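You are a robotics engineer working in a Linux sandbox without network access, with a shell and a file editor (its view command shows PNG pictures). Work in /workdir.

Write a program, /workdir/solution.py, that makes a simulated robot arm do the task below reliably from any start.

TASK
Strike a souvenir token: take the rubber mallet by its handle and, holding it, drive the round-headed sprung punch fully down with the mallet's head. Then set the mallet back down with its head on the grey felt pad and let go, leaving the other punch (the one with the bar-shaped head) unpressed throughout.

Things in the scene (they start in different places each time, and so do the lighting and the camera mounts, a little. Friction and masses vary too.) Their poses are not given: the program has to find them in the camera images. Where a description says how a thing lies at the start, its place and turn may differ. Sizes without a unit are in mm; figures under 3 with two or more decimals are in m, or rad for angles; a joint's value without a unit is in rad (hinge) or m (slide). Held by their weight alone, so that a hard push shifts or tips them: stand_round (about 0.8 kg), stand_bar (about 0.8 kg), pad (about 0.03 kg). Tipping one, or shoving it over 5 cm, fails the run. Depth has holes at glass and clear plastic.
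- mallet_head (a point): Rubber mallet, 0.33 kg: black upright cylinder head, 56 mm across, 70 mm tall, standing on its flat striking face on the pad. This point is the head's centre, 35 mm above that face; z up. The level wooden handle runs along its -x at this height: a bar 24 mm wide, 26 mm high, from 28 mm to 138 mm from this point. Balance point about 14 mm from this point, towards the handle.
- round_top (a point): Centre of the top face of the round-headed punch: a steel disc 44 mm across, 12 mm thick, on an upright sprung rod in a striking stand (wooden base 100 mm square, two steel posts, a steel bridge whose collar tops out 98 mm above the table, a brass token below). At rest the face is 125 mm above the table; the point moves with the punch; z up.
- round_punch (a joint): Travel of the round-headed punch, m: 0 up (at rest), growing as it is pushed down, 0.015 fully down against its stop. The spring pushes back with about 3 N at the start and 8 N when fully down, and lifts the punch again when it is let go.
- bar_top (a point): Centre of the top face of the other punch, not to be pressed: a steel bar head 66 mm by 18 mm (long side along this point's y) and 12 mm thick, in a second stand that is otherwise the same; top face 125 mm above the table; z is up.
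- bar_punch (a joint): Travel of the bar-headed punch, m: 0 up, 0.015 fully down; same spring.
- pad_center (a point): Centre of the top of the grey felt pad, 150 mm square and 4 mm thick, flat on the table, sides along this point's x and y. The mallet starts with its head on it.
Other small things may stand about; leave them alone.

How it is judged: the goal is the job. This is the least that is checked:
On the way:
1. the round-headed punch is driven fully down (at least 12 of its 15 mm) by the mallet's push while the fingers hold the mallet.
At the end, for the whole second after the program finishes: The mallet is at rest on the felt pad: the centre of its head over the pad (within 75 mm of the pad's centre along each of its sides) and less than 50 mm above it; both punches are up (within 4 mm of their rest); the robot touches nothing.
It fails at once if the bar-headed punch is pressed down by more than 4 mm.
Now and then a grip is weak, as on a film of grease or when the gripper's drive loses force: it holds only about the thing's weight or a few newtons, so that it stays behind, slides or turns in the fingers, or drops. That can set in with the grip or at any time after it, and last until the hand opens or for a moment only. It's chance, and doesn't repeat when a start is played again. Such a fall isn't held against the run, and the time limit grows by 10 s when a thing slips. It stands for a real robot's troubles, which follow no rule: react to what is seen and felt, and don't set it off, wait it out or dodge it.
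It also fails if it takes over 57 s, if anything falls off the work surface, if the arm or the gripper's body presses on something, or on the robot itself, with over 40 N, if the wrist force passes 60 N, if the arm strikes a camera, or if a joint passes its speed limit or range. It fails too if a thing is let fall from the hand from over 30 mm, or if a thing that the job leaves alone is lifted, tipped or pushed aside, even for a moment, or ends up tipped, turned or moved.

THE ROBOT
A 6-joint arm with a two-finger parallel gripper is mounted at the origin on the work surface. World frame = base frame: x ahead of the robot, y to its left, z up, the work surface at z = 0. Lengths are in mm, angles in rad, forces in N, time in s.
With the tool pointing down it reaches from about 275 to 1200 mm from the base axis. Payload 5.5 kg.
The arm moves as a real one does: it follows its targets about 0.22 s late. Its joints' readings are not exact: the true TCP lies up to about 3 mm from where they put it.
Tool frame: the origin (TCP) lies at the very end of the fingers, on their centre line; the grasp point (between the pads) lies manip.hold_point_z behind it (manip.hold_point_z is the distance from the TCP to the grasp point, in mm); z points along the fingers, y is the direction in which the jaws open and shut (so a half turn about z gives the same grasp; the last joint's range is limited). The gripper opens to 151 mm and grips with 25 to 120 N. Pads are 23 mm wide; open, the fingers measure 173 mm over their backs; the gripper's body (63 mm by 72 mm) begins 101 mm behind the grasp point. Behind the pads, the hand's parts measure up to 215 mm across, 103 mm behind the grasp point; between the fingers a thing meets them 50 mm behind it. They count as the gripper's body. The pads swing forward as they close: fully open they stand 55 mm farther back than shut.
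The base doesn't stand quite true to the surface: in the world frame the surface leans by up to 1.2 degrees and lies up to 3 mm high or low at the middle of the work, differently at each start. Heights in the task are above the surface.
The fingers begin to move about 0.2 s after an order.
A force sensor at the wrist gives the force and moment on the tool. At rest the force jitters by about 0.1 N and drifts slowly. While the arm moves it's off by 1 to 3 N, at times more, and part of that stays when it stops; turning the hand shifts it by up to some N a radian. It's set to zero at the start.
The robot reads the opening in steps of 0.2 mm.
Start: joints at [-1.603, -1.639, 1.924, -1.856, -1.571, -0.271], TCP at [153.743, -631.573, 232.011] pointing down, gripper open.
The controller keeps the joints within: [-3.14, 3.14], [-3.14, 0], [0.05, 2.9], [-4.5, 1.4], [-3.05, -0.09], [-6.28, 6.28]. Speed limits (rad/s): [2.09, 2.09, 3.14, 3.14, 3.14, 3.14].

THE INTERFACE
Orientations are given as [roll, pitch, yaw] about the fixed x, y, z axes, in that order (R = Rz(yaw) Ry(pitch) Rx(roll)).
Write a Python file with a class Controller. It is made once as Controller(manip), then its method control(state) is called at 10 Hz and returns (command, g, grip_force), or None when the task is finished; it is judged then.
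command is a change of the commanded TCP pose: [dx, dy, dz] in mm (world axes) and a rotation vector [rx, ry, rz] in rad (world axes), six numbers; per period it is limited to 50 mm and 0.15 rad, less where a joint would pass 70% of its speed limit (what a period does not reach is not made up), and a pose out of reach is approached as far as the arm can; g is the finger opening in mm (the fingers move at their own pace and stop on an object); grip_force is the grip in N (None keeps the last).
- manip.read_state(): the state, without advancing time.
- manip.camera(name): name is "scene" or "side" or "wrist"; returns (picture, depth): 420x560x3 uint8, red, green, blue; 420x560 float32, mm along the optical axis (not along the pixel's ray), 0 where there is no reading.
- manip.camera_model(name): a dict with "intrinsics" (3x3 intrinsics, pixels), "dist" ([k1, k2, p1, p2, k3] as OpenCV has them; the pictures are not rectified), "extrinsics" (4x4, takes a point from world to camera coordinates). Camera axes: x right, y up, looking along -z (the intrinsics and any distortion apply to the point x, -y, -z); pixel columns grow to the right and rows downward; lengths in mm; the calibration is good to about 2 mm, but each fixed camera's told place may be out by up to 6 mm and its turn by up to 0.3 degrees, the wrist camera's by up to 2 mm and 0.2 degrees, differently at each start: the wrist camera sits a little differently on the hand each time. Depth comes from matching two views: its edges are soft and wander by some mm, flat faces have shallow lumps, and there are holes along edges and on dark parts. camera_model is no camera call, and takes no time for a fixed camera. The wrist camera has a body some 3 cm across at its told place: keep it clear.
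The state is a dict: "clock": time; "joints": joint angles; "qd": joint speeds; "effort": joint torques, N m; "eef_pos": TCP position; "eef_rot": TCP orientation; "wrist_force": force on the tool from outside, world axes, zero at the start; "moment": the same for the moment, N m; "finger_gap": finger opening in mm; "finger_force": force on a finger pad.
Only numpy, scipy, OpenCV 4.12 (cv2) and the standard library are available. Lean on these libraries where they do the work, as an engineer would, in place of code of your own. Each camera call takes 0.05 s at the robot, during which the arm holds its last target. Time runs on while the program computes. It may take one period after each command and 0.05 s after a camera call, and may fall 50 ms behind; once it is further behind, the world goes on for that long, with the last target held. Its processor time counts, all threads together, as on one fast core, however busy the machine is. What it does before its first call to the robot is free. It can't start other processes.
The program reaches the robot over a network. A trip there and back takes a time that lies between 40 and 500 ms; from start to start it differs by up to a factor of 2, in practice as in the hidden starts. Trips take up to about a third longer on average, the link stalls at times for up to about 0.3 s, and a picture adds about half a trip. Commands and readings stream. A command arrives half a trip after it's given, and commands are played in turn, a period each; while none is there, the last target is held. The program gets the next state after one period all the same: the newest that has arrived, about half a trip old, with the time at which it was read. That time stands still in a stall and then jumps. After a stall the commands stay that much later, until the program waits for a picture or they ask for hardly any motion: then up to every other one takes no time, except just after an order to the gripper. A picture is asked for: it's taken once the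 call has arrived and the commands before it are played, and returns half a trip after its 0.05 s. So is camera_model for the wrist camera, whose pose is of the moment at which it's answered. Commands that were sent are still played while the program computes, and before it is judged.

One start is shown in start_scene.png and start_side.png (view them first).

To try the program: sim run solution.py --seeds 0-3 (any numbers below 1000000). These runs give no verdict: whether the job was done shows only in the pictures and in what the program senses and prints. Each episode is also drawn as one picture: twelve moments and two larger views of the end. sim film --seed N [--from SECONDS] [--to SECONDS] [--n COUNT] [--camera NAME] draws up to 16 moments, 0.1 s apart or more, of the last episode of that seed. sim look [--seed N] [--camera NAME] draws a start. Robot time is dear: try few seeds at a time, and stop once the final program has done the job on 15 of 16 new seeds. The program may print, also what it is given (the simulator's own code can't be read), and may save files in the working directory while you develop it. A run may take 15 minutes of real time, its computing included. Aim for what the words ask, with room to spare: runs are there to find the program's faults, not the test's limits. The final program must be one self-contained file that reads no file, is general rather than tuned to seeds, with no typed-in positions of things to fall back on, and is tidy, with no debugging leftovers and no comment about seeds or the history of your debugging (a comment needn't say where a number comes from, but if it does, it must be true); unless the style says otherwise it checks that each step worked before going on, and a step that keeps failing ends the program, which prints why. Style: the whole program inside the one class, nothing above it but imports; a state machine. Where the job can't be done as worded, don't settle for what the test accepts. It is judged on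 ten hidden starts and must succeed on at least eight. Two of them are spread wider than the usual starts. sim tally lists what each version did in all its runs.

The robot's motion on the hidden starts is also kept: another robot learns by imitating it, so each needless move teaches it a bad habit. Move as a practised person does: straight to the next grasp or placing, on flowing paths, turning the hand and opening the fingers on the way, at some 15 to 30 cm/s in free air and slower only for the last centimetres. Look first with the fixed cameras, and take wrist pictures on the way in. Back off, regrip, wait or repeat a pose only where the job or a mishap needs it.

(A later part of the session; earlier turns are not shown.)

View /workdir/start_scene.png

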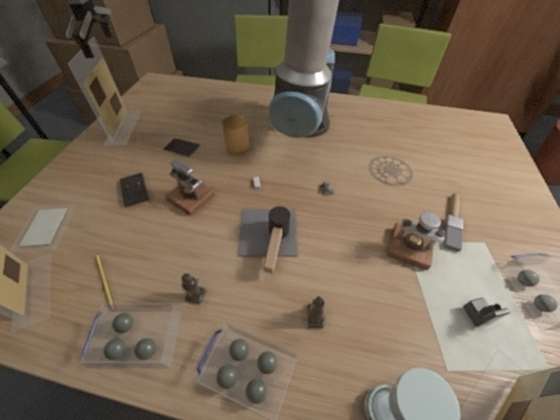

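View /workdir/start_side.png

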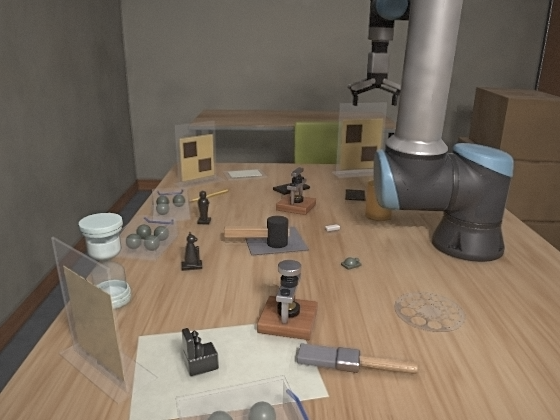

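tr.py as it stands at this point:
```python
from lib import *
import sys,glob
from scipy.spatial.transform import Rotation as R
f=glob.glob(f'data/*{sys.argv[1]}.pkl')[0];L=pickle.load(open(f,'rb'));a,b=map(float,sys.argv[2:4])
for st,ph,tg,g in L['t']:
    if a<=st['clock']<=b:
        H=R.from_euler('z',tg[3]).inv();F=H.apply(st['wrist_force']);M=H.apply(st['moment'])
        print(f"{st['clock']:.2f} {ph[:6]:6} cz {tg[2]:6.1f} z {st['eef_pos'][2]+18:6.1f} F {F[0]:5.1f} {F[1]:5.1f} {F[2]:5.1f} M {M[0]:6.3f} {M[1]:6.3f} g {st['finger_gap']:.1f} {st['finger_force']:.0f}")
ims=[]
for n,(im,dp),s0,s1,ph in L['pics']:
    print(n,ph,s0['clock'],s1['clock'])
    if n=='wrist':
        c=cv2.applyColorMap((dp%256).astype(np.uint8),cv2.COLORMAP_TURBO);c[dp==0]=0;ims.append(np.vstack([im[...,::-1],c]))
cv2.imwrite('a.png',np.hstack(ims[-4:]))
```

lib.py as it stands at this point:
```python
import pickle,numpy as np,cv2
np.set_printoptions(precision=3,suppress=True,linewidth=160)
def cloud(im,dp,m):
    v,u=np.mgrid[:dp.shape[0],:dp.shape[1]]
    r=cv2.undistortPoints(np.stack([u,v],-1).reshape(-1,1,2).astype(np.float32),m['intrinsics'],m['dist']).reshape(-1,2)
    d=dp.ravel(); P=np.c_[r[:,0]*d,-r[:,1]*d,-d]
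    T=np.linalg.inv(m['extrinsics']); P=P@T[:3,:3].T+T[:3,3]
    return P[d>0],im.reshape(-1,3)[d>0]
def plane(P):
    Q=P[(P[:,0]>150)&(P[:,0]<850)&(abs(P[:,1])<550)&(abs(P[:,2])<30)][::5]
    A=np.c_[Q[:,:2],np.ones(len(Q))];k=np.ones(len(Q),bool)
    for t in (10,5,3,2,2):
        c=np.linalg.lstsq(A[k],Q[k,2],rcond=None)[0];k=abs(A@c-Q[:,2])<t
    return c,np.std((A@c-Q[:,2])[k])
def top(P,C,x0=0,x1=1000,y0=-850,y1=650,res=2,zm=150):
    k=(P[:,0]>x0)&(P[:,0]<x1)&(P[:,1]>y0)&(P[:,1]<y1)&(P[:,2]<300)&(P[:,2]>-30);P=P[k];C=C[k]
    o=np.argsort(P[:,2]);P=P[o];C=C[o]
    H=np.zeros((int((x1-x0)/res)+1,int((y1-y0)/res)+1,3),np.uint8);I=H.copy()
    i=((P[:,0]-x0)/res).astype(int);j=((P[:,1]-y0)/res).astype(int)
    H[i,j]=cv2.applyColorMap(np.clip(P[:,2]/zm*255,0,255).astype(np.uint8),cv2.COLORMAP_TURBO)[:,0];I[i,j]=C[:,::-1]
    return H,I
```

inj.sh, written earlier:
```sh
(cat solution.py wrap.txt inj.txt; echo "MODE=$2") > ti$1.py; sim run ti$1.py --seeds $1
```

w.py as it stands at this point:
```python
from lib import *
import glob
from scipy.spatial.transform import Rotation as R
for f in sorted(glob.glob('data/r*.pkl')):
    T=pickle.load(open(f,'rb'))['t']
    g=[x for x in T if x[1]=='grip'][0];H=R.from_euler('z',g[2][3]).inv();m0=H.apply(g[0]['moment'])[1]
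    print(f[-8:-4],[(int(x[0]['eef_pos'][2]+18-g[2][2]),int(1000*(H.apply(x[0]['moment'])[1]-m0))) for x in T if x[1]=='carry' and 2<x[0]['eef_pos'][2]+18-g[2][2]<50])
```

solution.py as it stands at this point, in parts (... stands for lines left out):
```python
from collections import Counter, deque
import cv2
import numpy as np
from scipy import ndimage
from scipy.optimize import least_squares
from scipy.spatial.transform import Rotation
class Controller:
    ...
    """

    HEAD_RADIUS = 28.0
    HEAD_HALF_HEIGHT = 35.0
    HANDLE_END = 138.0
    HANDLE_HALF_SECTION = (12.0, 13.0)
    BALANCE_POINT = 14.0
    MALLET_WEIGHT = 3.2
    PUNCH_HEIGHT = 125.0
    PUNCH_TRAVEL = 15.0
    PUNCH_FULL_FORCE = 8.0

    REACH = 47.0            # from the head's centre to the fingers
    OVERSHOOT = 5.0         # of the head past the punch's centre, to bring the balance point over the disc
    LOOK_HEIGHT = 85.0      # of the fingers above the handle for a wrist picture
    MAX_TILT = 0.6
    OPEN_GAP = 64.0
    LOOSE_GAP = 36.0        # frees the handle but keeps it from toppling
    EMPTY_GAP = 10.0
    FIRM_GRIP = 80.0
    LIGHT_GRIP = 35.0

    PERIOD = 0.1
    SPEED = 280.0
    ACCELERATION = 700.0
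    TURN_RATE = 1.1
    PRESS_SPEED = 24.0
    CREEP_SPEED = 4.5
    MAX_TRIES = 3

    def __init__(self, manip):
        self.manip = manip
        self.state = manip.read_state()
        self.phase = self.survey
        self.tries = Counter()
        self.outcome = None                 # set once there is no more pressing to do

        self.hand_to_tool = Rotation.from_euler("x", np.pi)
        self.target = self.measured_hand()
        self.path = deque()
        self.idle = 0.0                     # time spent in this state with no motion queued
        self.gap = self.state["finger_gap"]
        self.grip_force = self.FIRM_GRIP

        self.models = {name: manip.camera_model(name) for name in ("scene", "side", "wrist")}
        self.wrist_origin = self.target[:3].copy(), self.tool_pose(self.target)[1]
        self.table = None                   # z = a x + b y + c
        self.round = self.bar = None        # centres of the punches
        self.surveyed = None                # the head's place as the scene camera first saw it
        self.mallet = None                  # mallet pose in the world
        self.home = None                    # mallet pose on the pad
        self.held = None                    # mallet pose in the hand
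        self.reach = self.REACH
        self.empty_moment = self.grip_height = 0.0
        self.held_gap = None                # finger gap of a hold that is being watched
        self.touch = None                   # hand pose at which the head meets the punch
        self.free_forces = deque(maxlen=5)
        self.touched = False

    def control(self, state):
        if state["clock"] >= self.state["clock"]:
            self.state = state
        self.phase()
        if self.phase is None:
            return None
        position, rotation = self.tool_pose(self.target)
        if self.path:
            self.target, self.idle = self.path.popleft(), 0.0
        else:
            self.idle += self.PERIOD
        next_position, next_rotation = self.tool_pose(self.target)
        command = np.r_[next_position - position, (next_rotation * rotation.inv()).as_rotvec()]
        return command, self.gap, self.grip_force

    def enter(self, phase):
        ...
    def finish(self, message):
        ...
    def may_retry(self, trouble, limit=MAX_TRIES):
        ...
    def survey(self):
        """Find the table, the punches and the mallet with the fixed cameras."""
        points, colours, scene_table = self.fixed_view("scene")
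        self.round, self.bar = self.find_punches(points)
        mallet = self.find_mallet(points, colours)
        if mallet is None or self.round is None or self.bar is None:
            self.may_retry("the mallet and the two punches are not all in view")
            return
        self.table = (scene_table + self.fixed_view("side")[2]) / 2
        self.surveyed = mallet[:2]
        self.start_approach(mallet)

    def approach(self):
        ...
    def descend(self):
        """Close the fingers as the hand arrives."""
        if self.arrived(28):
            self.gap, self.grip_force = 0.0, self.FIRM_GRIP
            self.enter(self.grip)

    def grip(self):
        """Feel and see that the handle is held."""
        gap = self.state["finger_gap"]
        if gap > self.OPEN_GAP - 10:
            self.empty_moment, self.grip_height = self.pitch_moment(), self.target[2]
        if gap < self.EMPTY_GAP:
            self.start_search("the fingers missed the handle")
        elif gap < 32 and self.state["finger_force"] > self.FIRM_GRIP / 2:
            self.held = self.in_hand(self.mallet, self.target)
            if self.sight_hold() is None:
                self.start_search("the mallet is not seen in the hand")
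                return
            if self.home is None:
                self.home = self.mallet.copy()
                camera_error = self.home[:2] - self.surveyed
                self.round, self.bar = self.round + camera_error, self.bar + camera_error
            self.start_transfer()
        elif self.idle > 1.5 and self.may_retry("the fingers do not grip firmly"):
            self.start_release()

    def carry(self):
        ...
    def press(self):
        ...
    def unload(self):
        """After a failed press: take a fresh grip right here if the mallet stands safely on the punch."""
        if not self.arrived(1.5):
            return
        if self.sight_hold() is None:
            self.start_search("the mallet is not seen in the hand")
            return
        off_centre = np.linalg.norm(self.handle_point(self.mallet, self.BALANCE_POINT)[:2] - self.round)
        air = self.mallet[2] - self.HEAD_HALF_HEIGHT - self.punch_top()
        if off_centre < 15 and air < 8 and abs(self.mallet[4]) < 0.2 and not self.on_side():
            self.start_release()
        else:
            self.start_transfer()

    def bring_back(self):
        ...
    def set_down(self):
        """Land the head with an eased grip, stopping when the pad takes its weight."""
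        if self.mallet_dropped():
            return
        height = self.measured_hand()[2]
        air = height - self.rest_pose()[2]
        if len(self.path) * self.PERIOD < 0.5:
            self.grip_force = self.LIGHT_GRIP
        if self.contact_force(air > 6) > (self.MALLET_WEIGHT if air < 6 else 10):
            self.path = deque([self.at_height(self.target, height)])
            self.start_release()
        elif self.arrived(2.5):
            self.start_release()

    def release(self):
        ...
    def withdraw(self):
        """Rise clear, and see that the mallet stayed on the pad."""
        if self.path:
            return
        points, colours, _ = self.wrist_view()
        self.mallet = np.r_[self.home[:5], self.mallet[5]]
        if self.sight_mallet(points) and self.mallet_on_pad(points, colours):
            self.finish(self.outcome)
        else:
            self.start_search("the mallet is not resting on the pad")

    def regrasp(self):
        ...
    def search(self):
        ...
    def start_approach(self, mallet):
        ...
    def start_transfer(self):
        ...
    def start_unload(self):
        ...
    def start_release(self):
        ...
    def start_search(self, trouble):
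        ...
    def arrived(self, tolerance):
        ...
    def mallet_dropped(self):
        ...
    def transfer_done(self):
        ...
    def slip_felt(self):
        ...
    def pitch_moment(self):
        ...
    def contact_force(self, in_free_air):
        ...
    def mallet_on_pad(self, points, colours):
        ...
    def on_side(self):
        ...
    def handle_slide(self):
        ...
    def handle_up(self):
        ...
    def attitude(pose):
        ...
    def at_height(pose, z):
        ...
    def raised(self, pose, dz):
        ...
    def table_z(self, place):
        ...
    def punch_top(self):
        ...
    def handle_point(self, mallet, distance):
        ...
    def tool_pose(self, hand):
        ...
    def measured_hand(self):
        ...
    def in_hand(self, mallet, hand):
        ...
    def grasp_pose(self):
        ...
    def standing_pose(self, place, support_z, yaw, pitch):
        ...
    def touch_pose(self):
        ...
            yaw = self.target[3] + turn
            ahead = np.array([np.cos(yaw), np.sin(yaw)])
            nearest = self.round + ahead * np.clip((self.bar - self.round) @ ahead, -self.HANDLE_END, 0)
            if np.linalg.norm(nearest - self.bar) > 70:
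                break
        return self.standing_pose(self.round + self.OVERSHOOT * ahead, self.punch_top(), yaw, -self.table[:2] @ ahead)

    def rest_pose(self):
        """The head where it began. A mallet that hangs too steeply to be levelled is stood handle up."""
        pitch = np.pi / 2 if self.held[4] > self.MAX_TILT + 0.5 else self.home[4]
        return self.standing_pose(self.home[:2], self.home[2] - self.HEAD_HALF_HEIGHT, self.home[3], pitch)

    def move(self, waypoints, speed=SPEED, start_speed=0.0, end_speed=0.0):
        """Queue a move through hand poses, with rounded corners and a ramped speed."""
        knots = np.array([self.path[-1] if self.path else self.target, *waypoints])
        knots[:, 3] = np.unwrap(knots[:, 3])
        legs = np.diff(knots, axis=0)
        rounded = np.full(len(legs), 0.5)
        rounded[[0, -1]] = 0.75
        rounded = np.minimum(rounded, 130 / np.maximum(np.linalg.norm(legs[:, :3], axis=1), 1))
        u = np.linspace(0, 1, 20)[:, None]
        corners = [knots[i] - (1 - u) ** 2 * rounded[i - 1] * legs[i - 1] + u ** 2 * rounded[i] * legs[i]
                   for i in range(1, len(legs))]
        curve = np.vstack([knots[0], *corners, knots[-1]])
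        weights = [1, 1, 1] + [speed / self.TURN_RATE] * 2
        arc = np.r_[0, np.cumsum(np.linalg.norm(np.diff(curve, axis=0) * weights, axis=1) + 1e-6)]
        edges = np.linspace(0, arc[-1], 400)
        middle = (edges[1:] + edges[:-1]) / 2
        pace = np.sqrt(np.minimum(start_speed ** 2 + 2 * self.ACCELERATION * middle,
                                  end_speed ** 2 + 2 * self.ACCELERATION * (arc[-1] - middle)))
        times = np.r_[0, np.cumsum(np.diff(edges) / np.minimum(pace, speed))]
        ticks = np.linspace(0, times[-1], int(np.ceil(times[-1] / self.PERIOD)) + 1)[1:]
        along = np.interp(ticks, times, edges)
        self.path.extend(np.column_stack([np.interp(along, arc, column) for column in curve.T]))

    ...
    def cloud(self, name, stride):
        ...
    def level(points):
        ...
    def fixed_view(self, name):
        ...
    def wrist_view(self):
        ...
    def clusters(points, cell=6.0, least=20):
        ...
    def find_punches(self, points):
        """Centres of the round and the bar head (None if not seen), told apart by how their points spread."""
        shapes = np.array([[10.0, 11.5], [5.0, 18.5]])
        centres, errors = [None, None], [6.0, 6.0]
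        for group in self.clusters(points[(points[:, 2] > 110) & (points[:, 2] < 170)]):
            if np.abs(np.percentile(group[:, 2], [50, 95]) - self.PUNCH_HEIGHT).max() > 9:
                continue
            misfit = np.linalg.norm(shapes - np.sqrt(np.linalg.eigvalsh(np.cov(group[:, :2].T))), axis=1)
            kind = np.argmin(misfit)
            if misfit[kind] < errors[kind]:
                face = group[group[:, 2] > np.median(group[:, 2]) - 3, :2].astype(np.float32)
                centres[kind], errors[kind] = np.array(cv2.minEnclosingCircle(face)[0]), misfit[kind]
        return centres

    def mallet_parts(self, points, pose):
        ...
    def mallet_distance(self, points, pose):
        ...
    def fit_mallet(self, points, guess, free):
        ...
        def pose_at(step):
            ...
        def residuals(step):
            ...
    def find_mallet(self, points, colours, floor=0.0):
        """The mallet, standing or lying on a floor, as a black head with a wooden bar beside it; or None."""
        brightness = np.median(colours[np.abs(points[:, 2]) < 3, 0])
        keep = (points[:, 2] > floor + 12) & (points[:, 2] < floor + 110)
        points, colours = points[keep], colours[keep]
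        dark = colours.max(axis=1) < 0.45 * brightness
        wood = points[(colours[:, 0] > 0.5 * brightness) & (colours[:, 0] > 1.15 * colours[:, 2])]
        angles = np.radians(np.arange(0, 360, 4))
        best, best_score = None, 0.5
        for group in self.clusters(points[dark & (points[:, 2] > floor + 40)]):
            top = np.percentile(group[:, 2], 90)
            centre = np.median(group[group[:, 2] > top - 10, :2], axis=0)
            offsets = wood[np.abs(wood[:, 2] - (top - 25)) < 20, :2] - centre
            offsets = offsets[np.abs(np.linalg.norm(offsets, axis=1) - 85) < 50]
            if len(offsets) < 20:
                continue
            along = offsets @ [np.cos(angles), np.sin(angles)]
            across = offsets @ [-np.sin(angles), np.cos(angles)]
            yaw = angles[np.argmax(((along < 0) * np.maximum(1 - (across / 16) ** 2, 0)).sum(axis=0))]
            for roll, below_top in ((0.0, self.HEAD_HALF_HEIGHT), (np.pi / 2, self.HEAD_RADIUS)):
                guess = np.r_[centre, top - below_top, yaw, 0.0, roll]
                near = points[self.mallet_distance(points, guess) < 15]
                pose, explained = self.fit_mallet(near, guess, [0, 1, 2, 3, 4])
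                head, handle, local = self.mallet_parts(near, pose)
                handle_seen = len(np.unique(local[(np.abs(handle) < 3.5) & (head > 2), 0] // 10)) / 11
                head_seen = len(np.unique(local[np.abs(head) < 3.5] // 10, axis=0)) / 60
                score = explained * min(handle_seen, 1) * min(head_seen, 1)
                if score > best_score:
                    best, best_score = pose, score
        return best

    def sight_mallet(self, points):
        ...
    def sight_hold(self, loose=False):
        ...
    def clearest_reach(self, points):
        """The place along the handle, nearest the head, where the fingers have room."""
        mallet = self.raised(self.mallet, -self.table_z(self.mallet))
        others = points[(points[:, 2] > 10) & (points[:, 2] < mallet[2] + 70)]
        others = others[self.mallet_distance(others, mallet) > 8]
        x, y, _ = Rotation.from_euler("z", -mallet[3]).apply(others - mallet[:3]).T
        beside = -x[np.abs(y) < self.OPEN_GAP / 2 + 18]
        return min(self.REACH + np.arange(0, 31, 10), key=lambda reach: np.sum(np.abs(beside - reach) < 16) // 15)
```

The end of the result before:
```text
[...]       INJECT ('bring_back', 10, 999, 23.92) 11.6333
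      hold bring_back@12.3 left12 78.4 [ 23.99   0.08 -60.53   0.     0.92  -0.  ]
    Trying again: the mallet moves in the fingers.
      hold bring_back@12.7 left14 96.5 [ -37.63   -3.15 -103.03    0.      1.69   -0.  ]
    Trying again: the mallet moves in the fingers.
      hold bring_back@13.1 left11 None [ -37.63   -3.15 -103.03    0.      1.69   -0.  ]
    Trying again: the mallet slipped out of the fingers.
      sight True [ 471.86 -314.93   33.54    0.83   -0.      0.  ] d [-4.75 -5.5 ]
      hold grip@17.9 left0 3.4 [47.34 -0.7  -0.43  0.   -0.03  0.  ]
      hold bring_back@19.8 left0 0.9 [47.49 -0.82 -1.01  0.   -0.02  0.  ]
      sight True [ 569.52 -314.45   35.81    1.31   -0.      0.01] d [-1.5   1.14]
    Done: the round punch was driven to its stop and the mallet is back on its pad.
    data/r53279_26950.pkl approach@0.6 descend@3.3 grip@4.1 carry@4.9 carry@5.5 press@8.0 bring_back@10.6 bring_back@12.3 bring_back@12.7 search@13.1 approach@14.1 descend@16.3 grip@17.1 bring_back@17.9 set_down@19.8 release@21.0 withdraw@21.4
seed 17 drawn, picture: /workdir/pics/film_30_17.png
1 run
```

```bash
cd /workdir; sh inj.sh 12 "('bring_back',3,4,50)"; sh inj.sh 14 "('bring_back',0,7,40)"; sh inj.sh 16 "('carry',14,999,23.93)"
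```

```text
seed 12: ran (26.09 s, 0.48 s of it while the program computed)
  peaks (forces smoothed over 0.04 s; joint_speed as a share of its limit): {'wrist_N': 20.42, 'joint_speed': 0.48}
  printed:
      sight True [408.27 410.72  33.81   0.48  -0.     0.01] d [-0.81  1.61]
      hold grip@7.8 left0 2.0 [48.67 -0.66  2.05  0.   -0.01  0.  ]
      hold carry@10.1 left0 1.0 [49.01 -0.07  1.65  0.   -0.    0.  ]
      stop depth 15.0 visual 15.3
      INJECT ('bring_back', 3, 4, 50) 12.875
      hold bring_back@13.8 left13 137.6 [ 17.64   5.35 -85.21   0.     1.61   0.  ]
    Trying again: the mallet moves in the fingers.
      hold bring_back@14.2 left14 None [ 17.64   5.35 -85.21   0.     1.61   0.  ]
    Trying again: the mallet slipped out of the fingers.
      sight True [429.78 282.78  26.04   1.48  -0.12   1.58] d [0.15 3.16]
      hold grip@19.3 left0 1.5 [45.92  0.37 -6.38  0.    0.01  1.57]
      hold bring_back@21.8 left0 0.6 [45.92  0.77 -6.58  0.    0.01  1.57]
      sight True [408.25 407.29  27.51   0.49   0.07   1.57] d [-2.21 -3.85]
    Done: the round punch was driven to its stop and the mallet is back on its pad.
    data/r30566_27941.pkl approach@0.8 descend@6.0 grip@6.8 carry@7.8 press@10.1 bring_back@12.6 bring_back@13.8 search@14.2 approach@15.2 descend@17.4 grip@18.3 bring_back@19.3 set_down@21.8 release@23.1 withdraw@23.6
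seed 12 drawn, picture: /workdir/pics/film_31_12.png
1 run
seed 14: ran (25.28 s, 0.38 s of it while the program computed)
  peaks (forces smoothed over 0.04 s; joint_speed as a share of its limit): {'wrist_N': 17.22, 'joint_speed': 0.33}
  printed:
      sight True [623.96 289.76  36.16   6.2    0.    -0.01] d [5.07 0.9 ]
      hold grip@6.9 left0 2.1 [48.17  1.23  1.72  0.   -0.01 -0.  ]
      hold carry@9.8 left0 4.6 [48.08 -3.17  1.31  0.   -0.01 -0.  ]
      stop depth 16.3 visual 16.3
      INJECT ('bring_back', 0, 7, 40) 12.4417
      hold bring_back@13.1 left24 7.9 [47.85 -2.09 -6.44  0.   -0.01 -0.  ]
    Trying again: the mallet slipped out of the fingers.
      sight True [ 651.6  -278.34  161.09    5.96   -0.     -0.01] d [7.28 1.73]
      hold grip@18.3 left0 2.2 [47.31  0.71  0.3   0.   -0.01 -0.  ]
      hold bring_back@21.4 left0 0.7 [47.07  0.26  0.08  0.   -0.01 -0.  ]
      sight True [626.44 291.03  37.53  -0.09  -0.    -0.  ] d [0.74 0.01]
    Done: the round punch was driven to its stop and the mallet is back on its pad.
    data/r82295_28915.pkl approach@0.6 descend@5.3 grip@6.1 carry@6.9 press@9.8 bring_back@12.4 search@13.9 approach@14.8 descend@16.7 grip@17.5 bring_back@18.3 set_down@21.4 release@22.6 withdraw@23.0
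seed 14 drawn, picture: /workdir/pics/film_32_14.png
1 run
seed 16: ran (30.68 s, 0.69 s of it while the program computed)
  peaks (forces smoothed over 0.04 s; joint_speed as a share of its limit): {'wrist_N': 19.27, 'joint_speed': 0.3}
  printed:
      sight True [579.11 328.39  37.58   1.04  -0.     0.01] d [ 0.26 -0.39]
      hold grip@7.9 left0 4.0 [45.7   3.59  2.02  0.    0.01  0.  ]
      INJECT ('carry', 14, 999, 23.93) 9.2917
      hold carry@10.2 left0 106.9 [  9.75   1.11 -60.85   0.     1.23   0.  ]
    Trying again: the mallet moves in the fingers.
      hold bring_back@10.7 left18 37.7 [ 35.39   1.   -55.86   0.     0.82   0.  ]
    Trying again: the mallet moves in the fingers.
      hold bring_back@11.2 left17 5.0 [ 36.68   1.33 -60.48   0.     0.83   0.  ]
      hold bring_back@13.2 left0 None [ 36.68   1.33 -60.48   0.     0.83   0.  ]
    Trying again: the mallet slipped out of the fingers.
      sight True [578.   268.19  42.56   4.19  -0.     0.  ] d [-0.66 -2.63]
      hold grip@18.2 left0 5.1 [47.91 -0.63 -2.29  0.   -0.02  0.  ]
      hold carry@20.2 left0 2.8 [47.53 -3.06 -2.83  0.   -0.01  0.  ]
      stop depth 14.4 visual 15.2
      hold bring_back@26.5 left0 2.2 [47.68 -0.89 -2.99  0.   -0.01  0.  ]
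      sight True [576.04 329.42  39.25   1.03  -0.     0.01] d [0.32 0.25]
    Done: the round punch was driven to its stop and the mallet is back on its pad.
    data/r84514_29741.pkl approach@0.8 descend@6.0 grip@6.9 carry@7.9 bring_back@10.2 bring_back@10.7 search@13.2 approach@15.0 descend@16.4 grip@17.2 carry@18.2 press@20.2 bring_back@22.5 set_down@26.5 release@27.8 withdraw@28.3
seed 16 drawn, picture: /workdir/pics/film_33_16.png
1 run
```

```bash
cd /workdir; python tr.py 29741 11.2 15.2 | head -40; python tr.py 27941 21.7 24.5 | head -28; sim film --seed 16 --from 11.5 --to 15.5 --n 16 --camera side; sim tally
```

View /workdir/pics/part_5_16.png

View /workdir/pics/film_31_12.png

```text
11.23 bring_ cz  236.3 z  225.2 F   1.3   0.4  -1.5 M  0.087 -0.283 g 24.0 1
11.35 bring_ cz  238.6 z  226.0 F   1.3   0.2  -1.9 M  0.060 -0.260 g 24.0 1
11.45 bring_ cz  240.0 z  227.2 F   1.1  -0.4  -3.3 M -0.113 -0.211 g 24.0 1
11.55 bring_ cz  240.8 z  230.2 F   0.6  -0.7  -2.4 M -0.145 -0.034 g 24.0 2
11.65 bring_ cz  241.1 z  233.4 F  -0.3  -0.2  -3.1 M -0.109  0.118 g 24.0 2
11.74 bring_ cz  241.1 z  235.9 F  -0.2  -0.6  -2.1 M -0.060  0.245 g 24.0 1
11.86 bring_ cz  241.1 z  238.1 F   0.4  -0.4  -1.0 M  0.006  0.431 g 24.0 1
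11.95 bring_ cz  240.6 z  239.2 F   1.1   0.8  -2.1 M  0.018  0.622 g 24.0 1
12.05 bring_ cz  238.4 z  239.9 F   0.3   0.6  -2.4 M -0.042  0.997 g 24.0 2
12.15 bring_ cz  233.8 z  240.4 F  -0.6   0.8  -3.1 M  0.074  1.128 g 24.0 1
12.26 bring_ cz  225.4 z  240.7 F   1.3   0.3  -1.4 M -0.012  1.214 g 24.0 1
12.35 bring_ cz  211.3 z  240.5 F   0.9   1.0  -0.1 M  0.049  1.155 g 24.0 1
12.44 bring_ cz  189.4 z  239.7 F  -0.3   0.9   0.4 M  0.012  1.174 g 24.0 0
12.53 bring_ cz  166.6 z  237.1 F  -0.8  -1.0   1.3 M  0.031  1.281 g 24.0 0
12.59 bring_ cz  149.8 z  234.3 F  -0.4   0.6   0.5 M  0.042  1.324 g 24.0 0
12.72 bring_ cz  139.6 z  222.6 F   0.7  -0.7   0.6 M  0.049  1.411 g 24.0 0
12.86 search cz  141.9 z  204.8 F   1.2   1.2   0.1 M  0.109  1.600 g 17.7 0
13.28 search cz  148.0 z  149.1 F   0.9   0.3  -1.0 M  0.009  1.854 g -0.0 0
13.39 search cz  157.9 z  145.2 F   0.4   0.3  -0.2 M  0.020  1.816 g -0.0 0
13.48 search cz  171.5 z  144.1 F   0.5  -0.0  -0.1 M -0.006  1.847 g 0.0 0
13.58 search cz  187.3 z  145.0 F   0.1  -0.2  -0.2 M  0.015  1.877 g 6.3 0
13.69 search cz  203.0 z  149.1 F   0.1   0.2  -0.3 M  0.014  1.778 g 23.6 0
13.78 search cz  218.8 z  154.5 F   0.2  -0.3  -0.3 M  0.016  1.749 g 37.1 0
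13.89 search cz  232.4 z  165.4 F  -0.2  -0.4  -0.1 M  0.015  1.521 g 55.7 0
13.97 search cz  242.3 z  175.7 F  -0.2   0.2  -1.0 M -0.002  1.292 g 63.9 0
14.08 search cz  248.3 z  190.8 F   0.5   0.3  -0.7 M -0.009  0.998 g 63.9 0
14.19 search cz  250.7 z  206.7 F   1.4   0.2  -0.0 M -0.001  0.681 g 63.9 0
14.29 search cz  250.7 z  220.7 F   0.6   0.5  -0.2 M  0.003  0.392 g 63.9 0
14.39 search cz  250.7 z  232.2 F   1.3   0.5   0.2 M  0.026  0.226 g 63.9 0
14.49 search cz  250.7 z  240.6 F   1.6   0.6   0.3 M  0.030  0.070 g 63.9 0
14.58 search cz  250.7 z  245.7 F   1.1   0.2   0.2 M  0.040 -0.008 g 63.9 0
14.69 approa cz  250.7 z  248.6 F  -0.7  -0.4  -0.0 M -0.030  0.002 g 63.9 0
scene survey 0.0833 0.35
side survey 0.5333 0.7917
wrist approach 5.6833 5.9917
wrist grip 7.6 7.875
wrist carry 9.7917 10.1917
wrist bring_back 10.4083 10.65
wrist bring_back 10.8917 11.15
wrist bring_back 12.8583 13.2
21.93 set_do cz   79.2 z  109.0 F   0.2  -0.0  -4.0 M  0.003  0.231 g 22.3 81
22.03 set_do cz   65.6 z  105.3 F  -0.1  -0.2  -3.8 M  0.004  0.243 g 22.3 81
22.13 set_do cz   52.1 z  102.1 F   0.1   0.1  -2.8 M  0.012  0.183 g 22.3 81
22.23 set_do cz   41.2 z   95.7 F   0.3  -0.0  -2.3 M  0.020  0.200 g 22.3 81
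22.33 set_do cz   36.9 z   85.9 F  -0.9  -0.2  -3.0 M  0.004  0.206 g 22.3 81
22.43 set_do cz   36.0 z   74.0 F  -0.2  -0.1  -3.3 M -0.007  0.208 g 22.3 81
22.53 set_do cz   35.0 z   61.5 F  -0.1  -0.3  -4.5 M  0.003  0.218 g 22.3 81
22.63 set_do cz   34.0 z   50.5 F  -0.1   0.0  -4.6 M -0.006  0.232 g 22.3 81
22.73 set_do cz   33.1 z   43.0 F  -0.1  -0.3  -5.0 M -0.010  0.244 g 22.3 81
22.84 set_do cz   32.2 z   38.5 F   0.1  -0.1  -4.1 M  0.000  0.233 g 22.3 81
22.93 set_do cz   32.2 z   36.4 F  -0.0  -0.3  -3.5 M -0.009  0.224 g 22.3 81
23.03 set_do cz   32.2 z   34.9 F   0.0  -0.1  -3.4 M -0.007  0.230 g 22.3 81
23.11 releas cz   32.2 z   34.0 F  -0.1   0.1  -3.5 M -0.011  0.233 g 22.3 81
23.24 releas cz   32.2 z   32.8 F  -0.0   0.1  -3.4 M -0.004  0.239 g 22.3 81
23.32 releas cz   32.2 z   32.5 F  -1.1  -0.0   0.4 M -0.053  0.429 g 22.3 82
23.43 releas cz   32.2 z   32.3 F  -1.7   0.1   1.9 M -0.055  0.578 g 22.3 82
23.54 releas cz   32.2 z   32.2 F   0.4  -0.0  -3.3 M -0.004  0.189 g 25.0 26
23.62 withdr cz   36.0 z   32.2 F  -4.7  -0.2  -0.7 M  0.025  1.465 g 37.8 1
23.72 withdr cz   46.5 z   32.1 F  -0.5   0.2   0.0 M  0.043  0.251 g 52.6 0
23.83 withdr cz   63.6 z   32.2 F  -0.0  -0.0  -0.1 M  0.002  0.112 g 63.9 0
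23.93 withdr cz   85.7 z   32.4 F   0.2   0.1  -0.2 M -0.003  0.119 g 63.9 0
24.03 withdr cz  102.8 z   34.4 F  -0.1   0.1  -1.0 M  0.014  0.124 g 63.9 0
24.14 withdr cz  113.3 z   41.1 F  -0.5   0.4  -0.7 M -0.003  0.121 g 63.9 0
24.21 withdr cz  117.2 z   48.4 F  -0.5  -0.2  -0.9 M  0.011  0.109 g 63.9 0
24.34        cz  117.2 z   69.2 F  -0.3  -0.1   0.2 M  0.022  0.094 g 63.9 0
scene survey 0.075 0.3083
side survey 0.4917 0.7833
wrist approach 5.575 5.9583
picture: /workdir/pics/part_5_16.png
version 1, probe.py: 4 runs, on seeds 0-3; peak wrist force 0 N, highest fall 0 mm, largest shift of a thing to be left alone 0 mm
version 2, t.py: 2 runs, on seeds 0-1; peak wrist force 40 N, highest fall 0 mm, largest shift of a thing to be left alone 0 mm
version 3, t.py: 4 runs, on seeds 0-3; peak wrist force 22 N, highest fall 0 mm, largest shift of a thing to be left alone 0 mm
version 4, t.py: 8 runs, on seeds 4-11; peak wrist force 70 N, highest fall 0 mm, largest shift of a thing to be left alone 0 mm
version 5, t.py: 8 runs, on seeds 8,10,12-17; peak wrist force 22 N, highest fall 0 mm, largest shift of a thing to be left alone 0 mm
version 6, ti4.py: 1 runs, on seeds 4; peak wrist force 16 N, highest fall 1 mm, largest shift of a thing to be left alone 0 mm
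version 7, ti7.py: 1 runs, on seeds 7; peak wrist force 16 N, highest fall 0 mm, largest shift of a thing to be left alone 0 mm
version 8, ti15.py: 1 runs, on seeds 15; peak wrist force 17 N, highest fall 140 mm, largest shift of a thing to be left alone 0 mm
version 9, ti17.py: 1 runs, on seeds 17; peak wrist force 20 N, highest fall 52 mm, largest shift of a thing to be left alone 3 mm
version 10, ti12.py: 1 runs, on seeds 12; peak wrist force 20 N, highest fall 48 mm, largest shift of a thing to be left alone 0 mm
version 11, ti14.py: 1 runs, on seeds 14; peak wrist force 17 N, highest fall 1 mm, largest shift of a thing to be left alone 0 mm
version 12, ti16.py: 1 runs, on seeds 16; peak wrist force 19 N, highest fall 42 mm, largest shift of a thing to be left alone 0 mm
The program as it stands hasn't run.
```

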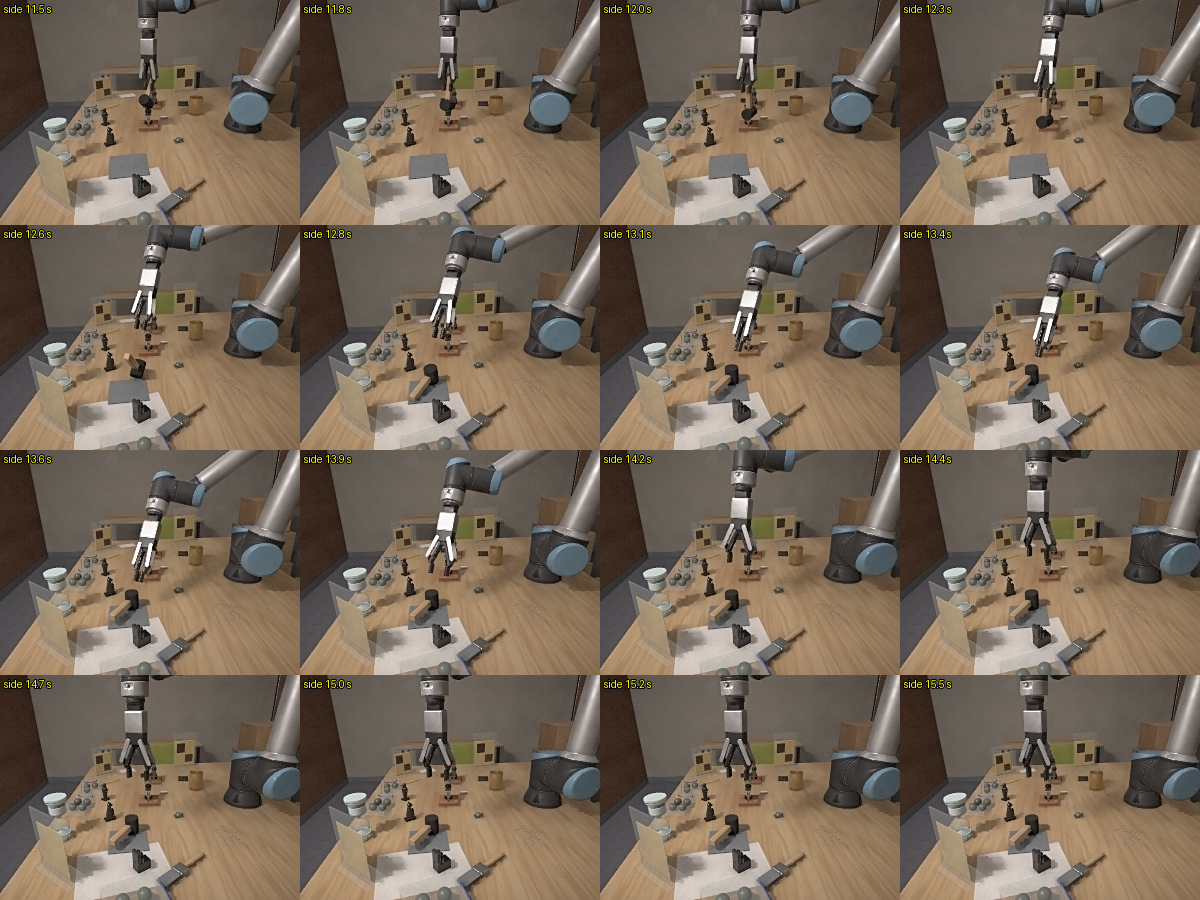

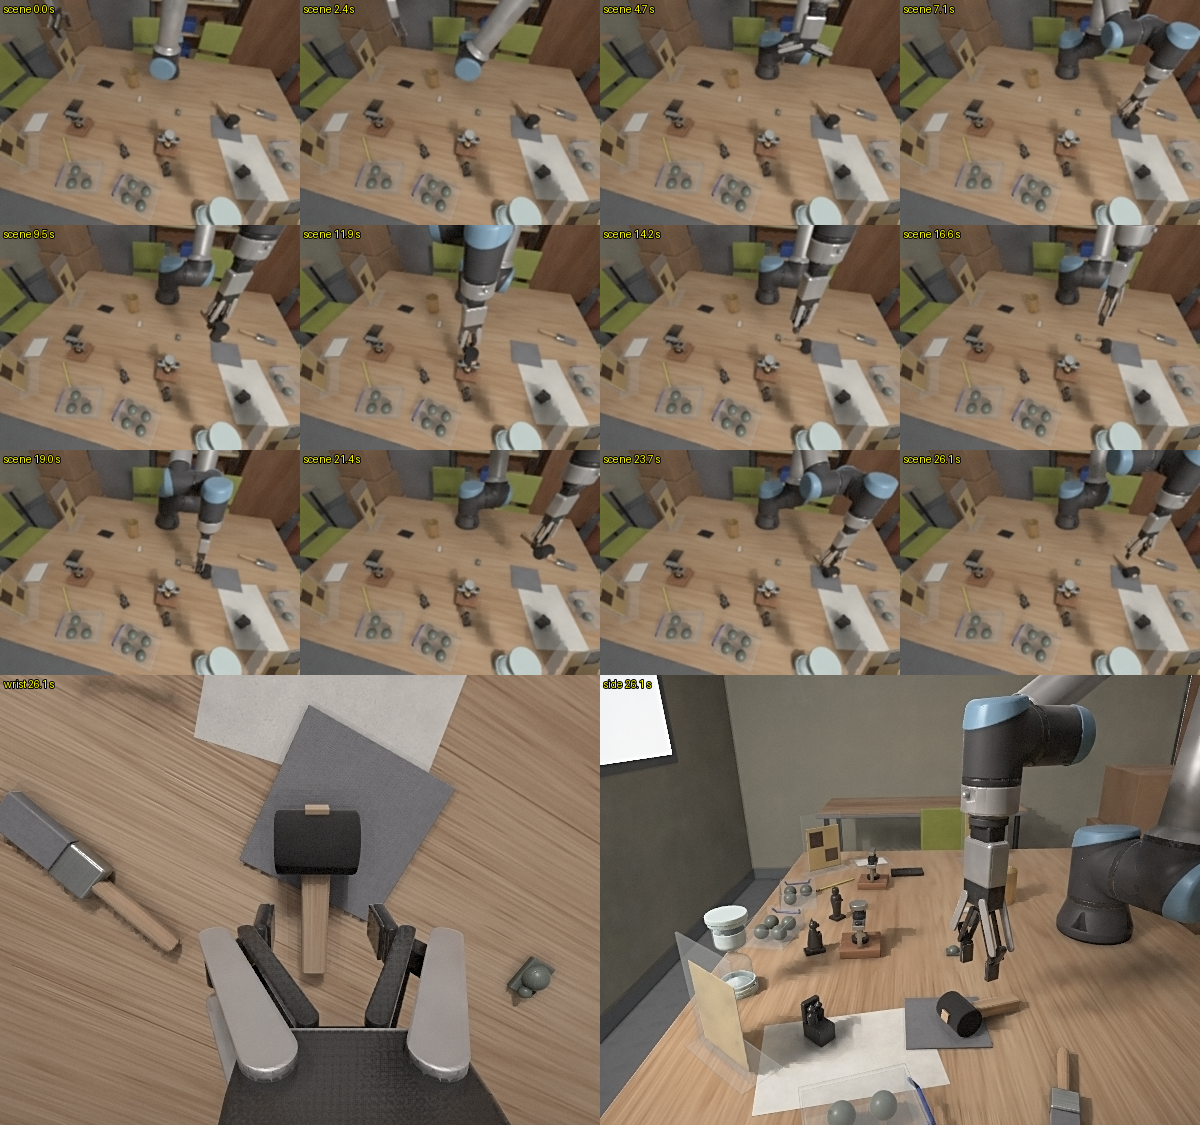

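```bash
cd /workdir; sim film --seed 12 --from 23.3 --to 26.05 --n 16 --camera side; python - <<'E'
import cv2,numpy as np
im=cv2.imread('pics/part_6_12.png');t=[cv2.resize(im[r*225+135:r*225+195,c*300+145:c*300+225],None,fx=4,fy=4,interpolation=cv2.INTER_CUBIC) for r in range(4) for c in range(4)]
cv2.imwrite('a.png',np.vstack([np.hstack(t[i:i+4]) for i in range(0,16,4)]))
E
```

View /workdir/a.png

```text
picture: /workdir/pics/part_6_12.png
```

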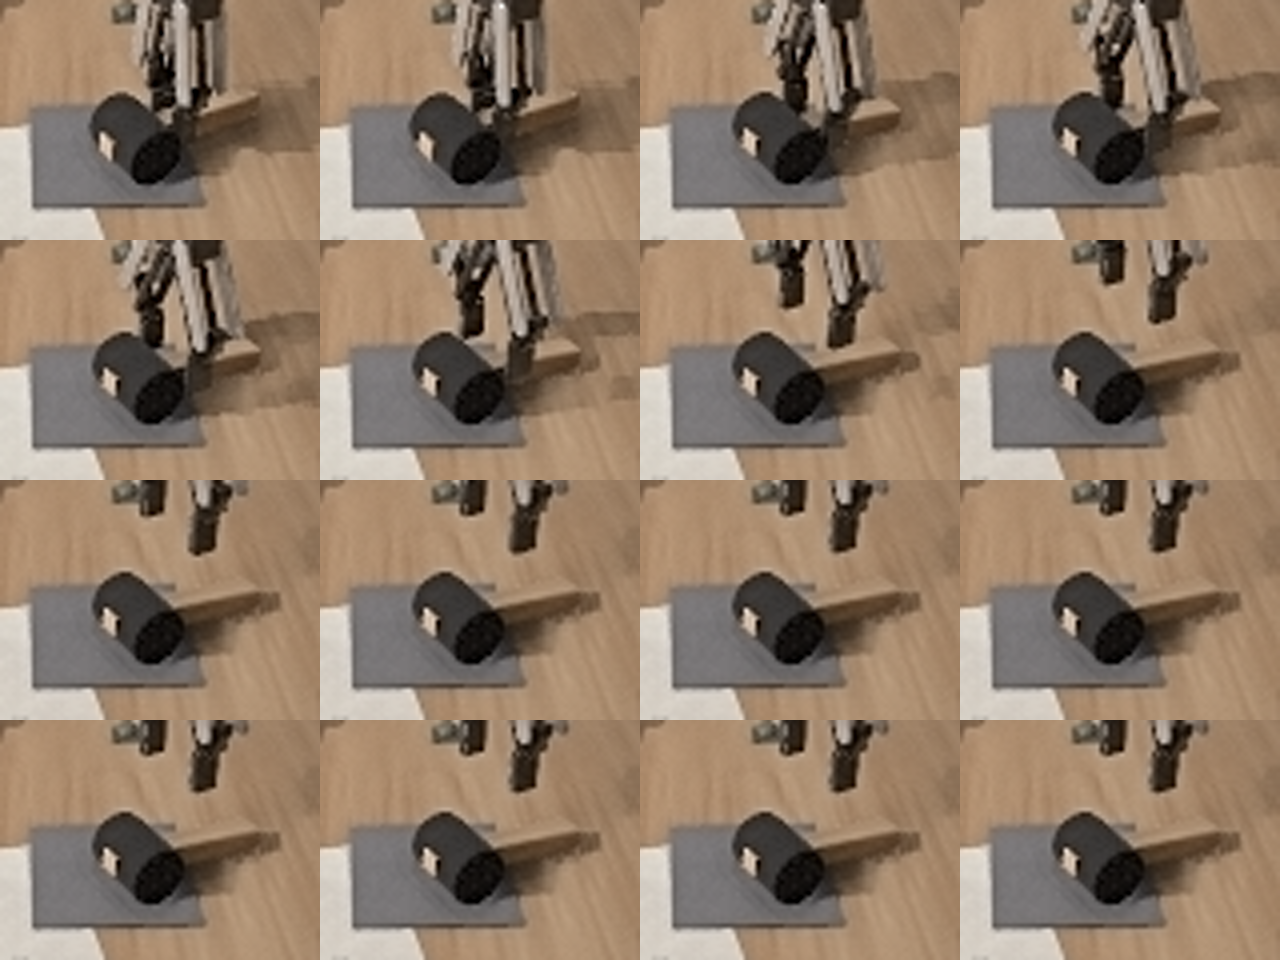

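```bash
cd /workdir; python - <<'E'
s=open('solution.py').read()
def rep(a,b,n=1):
    global s
    assert s.count(a)==n,(a,s.count(a))
    s=s.replace(a,b)
rep('''        if len(self.path) * self.PERIOD < 0.5:
            self.grip_force = self.LIGHT_GRIP
''','')
rep("Land the head with an eased grip, stopping","Land the head gently, stopping")
rep("    LIGHT_GRIP = 35.0\n","")
rep("        self.grip_force = self.FIRM_GRIP\n","")
rep("self.gap, self.grip_force = 0.0, self.FIRM_GRIP","self.gap = 0.0\n            self.held = self.in_hand(self.mallet, self.target)")
rep('''            self.held = self.in_hand(self.mallet, self.target)
            if self.sight_hold''','''            if self.sight_hold''')
rep("self.gap, self.grip_force","self.gap, self.FIRM_GRIP")
s=s.replace("FIRM_GRIP","GRIP_FORCE")
rep("    MALLET_WEIGHT = 3.2\n","    LYING_PITCH = -0.12     # with the head on its side and the handle's end on the table\n    MALLET_WEIGHT = 3.2\n")
rep("    TURN_RATE = 1.1\n","    TURN_RATE = 1.1\n    BASE_CLEARANCE = 360.0\n")
rep("        self.mallet = np.r_[self.home[:5], self.mallet[5]]\n","        self.mallet = self.resting_mallet()\n")
rep('''    def rest_pose(self):
''','''    def resting_mallet(self):
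        """The mallet pose on the pad: as it began, or on its side if it was picked up like that."""
        if not self.on_side():
            return self.home
        height = self.home[2] - self.HEAD_HALF_HEIGHT + self.HEAD_RADIUS
        return np.r_[self.home[:2], height, self.home[3], self.LYING_PITCH, np.pi / 2]

    def rest_pose(self):
''')
rep("+ 0.5 else self.home[4]","+ 0.5 else self.resting_mallet()[4]")
rep('''        return min(self.REACH + np.arange(0, 31, 10), key=''','''        nearest = self.REACH + 8 * abs(np.sin(mallet[5]))
        return min(nearest + np.arange(0, 28, 9), key=''')
rep('''        knots[:, 3] = np.unwrap(knots[:, 3])
''','''        knots[:, 3] = np.unwrap(knots[:, 3])
        knots = self.around_base(knots)
''')
rep('''    def move(self''','''    def around_base(self, knots):
        """Bend outwards any leg of a route that would pass close to the robot's base."""
        route = [knots[0]]
        for start, end in zip(knots, knots[1:]):
            leg = end - start
            share = -(start[:2] @ leg[:2]) / max(leg[:2] @ leg[:2], 1)
            closest = start + share * leg
            radius = np.linalg.norm(closest[:2])
            if 0.2 < share < 0.8 and radius < self.BASE_CLEARANCE - 20:
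                route.append(np.r_[closest[:2] * self.BASE_CLEARANCE / radius, closest[2:]])
            route.append(end)
        return np.array(route)

    def move(self''')
rep('''        mallet = self.find_mallet(points, colours)
        if mallet is None or''','''        mallet = self.find_mallet(points, colours)
        points, colours, side_table = self.fixed_view("side")
        if mallet is None:
            mallet = self.find_mallet(points, colours)
        if mallet is None or''')
rep('self.fixed_view("side")[2])','side_table)')
open('solution.py','w').write(s)
E
cat > w.py <<'E'
from lib import *
import glob
src=open('solution.py').read().replace("            kind = np.argmin(misfit)\n","            kind = np.argmin(misfit);print(' P',len(group),misfit.round(1),np.percentile(group[:,2],[50,95]).round(),end='')\n").replace("                if score > best_score:","                SC.append(round(float(score),2))\n                if score > best_score:")
SC=[];exec(src)
class M:
    hold_point_z=18.
    def __init__(s,L): s.L=L;s.i=0;s.st=L['t'][0][0]
    def read_state(s): return s.st
    def camera_model(s,n): return s.L['models'][n]
    def camera(s,n):
        p=s.L['pics'][s.i];s.i+=1;s.st=p[3];return p[1]
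from scipy.spatial.transform import Rotation as R
seen=set()
for f in sorted(glob.glob('data/r*.pkl')):
    k=f.split('_')[0]
    if k in seen: continue
    seen.add(k);L=pickle.load(open(f,'rb'));m=M(L);c=Controller(m)
    P,C,c.table=c.fixed_view('scene');c.find_punches(P);SC.clear();ma=c.find_mallet(P,C);print(' M',sorted(SC)[::-1][:3],end='')
    h,hd,_=c.mallet_parts(P,ma);b=np.median(C[abs(P[:,2])<3,0]);print(' dark',round(np.median(C[abs(h)<3].max(1))/b,2),'wood',round(np.median(C[abs(hd)<3,0]/C[abs(hd)<3,2]),2),end='')
    P,C,_=c.fixed_view('side');SC.clear();c.find_mallet(P,C);print(' S',sorted(SC)[::-1][:1],end='')
    m.i=-1;c.hand_to_tool=R.from_matrix(L['h2t']);P,C,_=c.wrist_view();d=np.linalg.norm(P[:,:2]-ma[:2],axis=1);fl=abs(P[:,2])<9;w=(C[:,0]+5)/(C[:,2]+5);r=w[fl&(d>28)&(d<48)]/np.percentile(w[fl],70);print(' felt',round(np.mean(r<.9),2),round(np.median(r),2))
E
python w.py
```

```text
 P 75 [8.1 2.5] [124. 127.] P 199 [1.8 9.3] [125. 127.] M [0.99, 0.76, 0.28] dark 0.26 wood 1.6 S [0.65] felt 1.0 0.68
 P 148 [1.2 9. ] [124. 126.] P 178 [7.5 2.1] [124. 126.] M [0.98, 0.75, 0.25] dark 0.24 wood 1.66 S [0.15] felt 1.0 0.67
 P 223 [1.8 9.2] [124. 126.] P 150 [8.6 1.1] [124. 126.] M [0.99, 0.58, 0.3] dark 0.34 wood 1.58 S [0.98] felt 1.0 0.69
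 P 128 [1.2 8.1] [124. 126.] P 245 [8.1 1.2] [125. 128.] M [0.99, 0.81, 0.28] dark 0.29 wood 1.51 S [0.13] felt 1.0 0.74
 P 169 [1.9 8.9] [124. 126.] P 140 [7.8 1.8] [123. 125.] M [0.89, 0.7, 0.31] dark 0.25 wood 1.5 S [0.14] felt 1.0 0.69
 P 240 [0.7 8.4] [125. 127.] P 170 [7.6 2.6] [123. 125.] M [0.99, 0.75, 0.32] dark 0.27 wood 1.45 S [0.2] felt 1.0 0.72
 P 230 [1.6 9.5] [124. 126.] P 251 [8.  1.2] [124. 126.] M [0.98, 0.8, 0.29] dark 0.25 wood 1.58 S [0.14] felt 1.0 0.71
 P 210 [1.7 9. ] [125. 127.] P 166 [8.1 1.2] [125. 127.] M [0.94, 0.64, 0.32] dark 0.4 wood 1.47 S [0.92] felt 1.0 0.7
 P 123 [7.1 1.5] [122. 125.] P 226 [1.8 9.7] [124. 126.] M [0.99, 0.75, 0.29] dark 0.28 wood 1.56 S [0.98] felt 1.0 0.67
 P 161 [7.3 2.9] [124. 126.] P 228 [1.3 9.1] [126. 128.] M [0.81, 0.54, 0.23] dark 0.49 wood 1.5 S [0.99] felt 1.0 0.71
 P 162 [2.  9.8] [125. 127.] P 162 [8.5 1.1] [124. 126.] M [0.9, 0.65, 0.3] dark 0.34 wood 1.5 S [0.98] felt 1.0 0.69
 P 99 [7.5 4.6] [123. 126.] P 188 [1.7 8.7] [124. 125.] M [0.99, 0.73, 0.25] dark 0.39 wood 1.45 S [] felt 1.0 0.67
 P 98 [8.7 2.6] [123. 127.] P 170 [1.4 8.7] [124. 126.] M [0.99, 0.75, 0.24] dark 0.31 wood 1.56 S [0.79] felt 1.0 0.68
 P 111 [7.6 2.9] [124. 126.] P 227 [2.  9.5] [125. 127.] M [0.98, 0.76, 0.25] dark 0.41 wood 1.51 S [0.72] felt 1.0 0.68
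 P 160 [6.4 4.9] [124. 126.] P 276 [1.  8.5] [124. 126.] M [0.9, 0.55, 0.33] dark 0.36 wood 1.55 S [0.98] felt 1.0 0.66
 P 180 [1.1 8.8] [124. 125.] P 198 [8.  1.4] [125. 127.] M [1.0, 0.76, 0.24] dark 0.29 wood 1.53 S [0.83] felt 1.0 0.69
 P 88 [7.5 4.6] [124. 125.] P 194 [1.1 9.2] [124. 126.] M [0.99, 0.61, 0.28] dark 0.34 wood 1.51 S [0.71] felt 1.0 0.68
 P 226 [1.7 9.6] [124. 126.] P 284 [7.4 2.5] [124. 127.] M [0.98, 0.78, 0.31] dark 0.26 wood 1.48 S [0.13] felt 1.0 0.7
```

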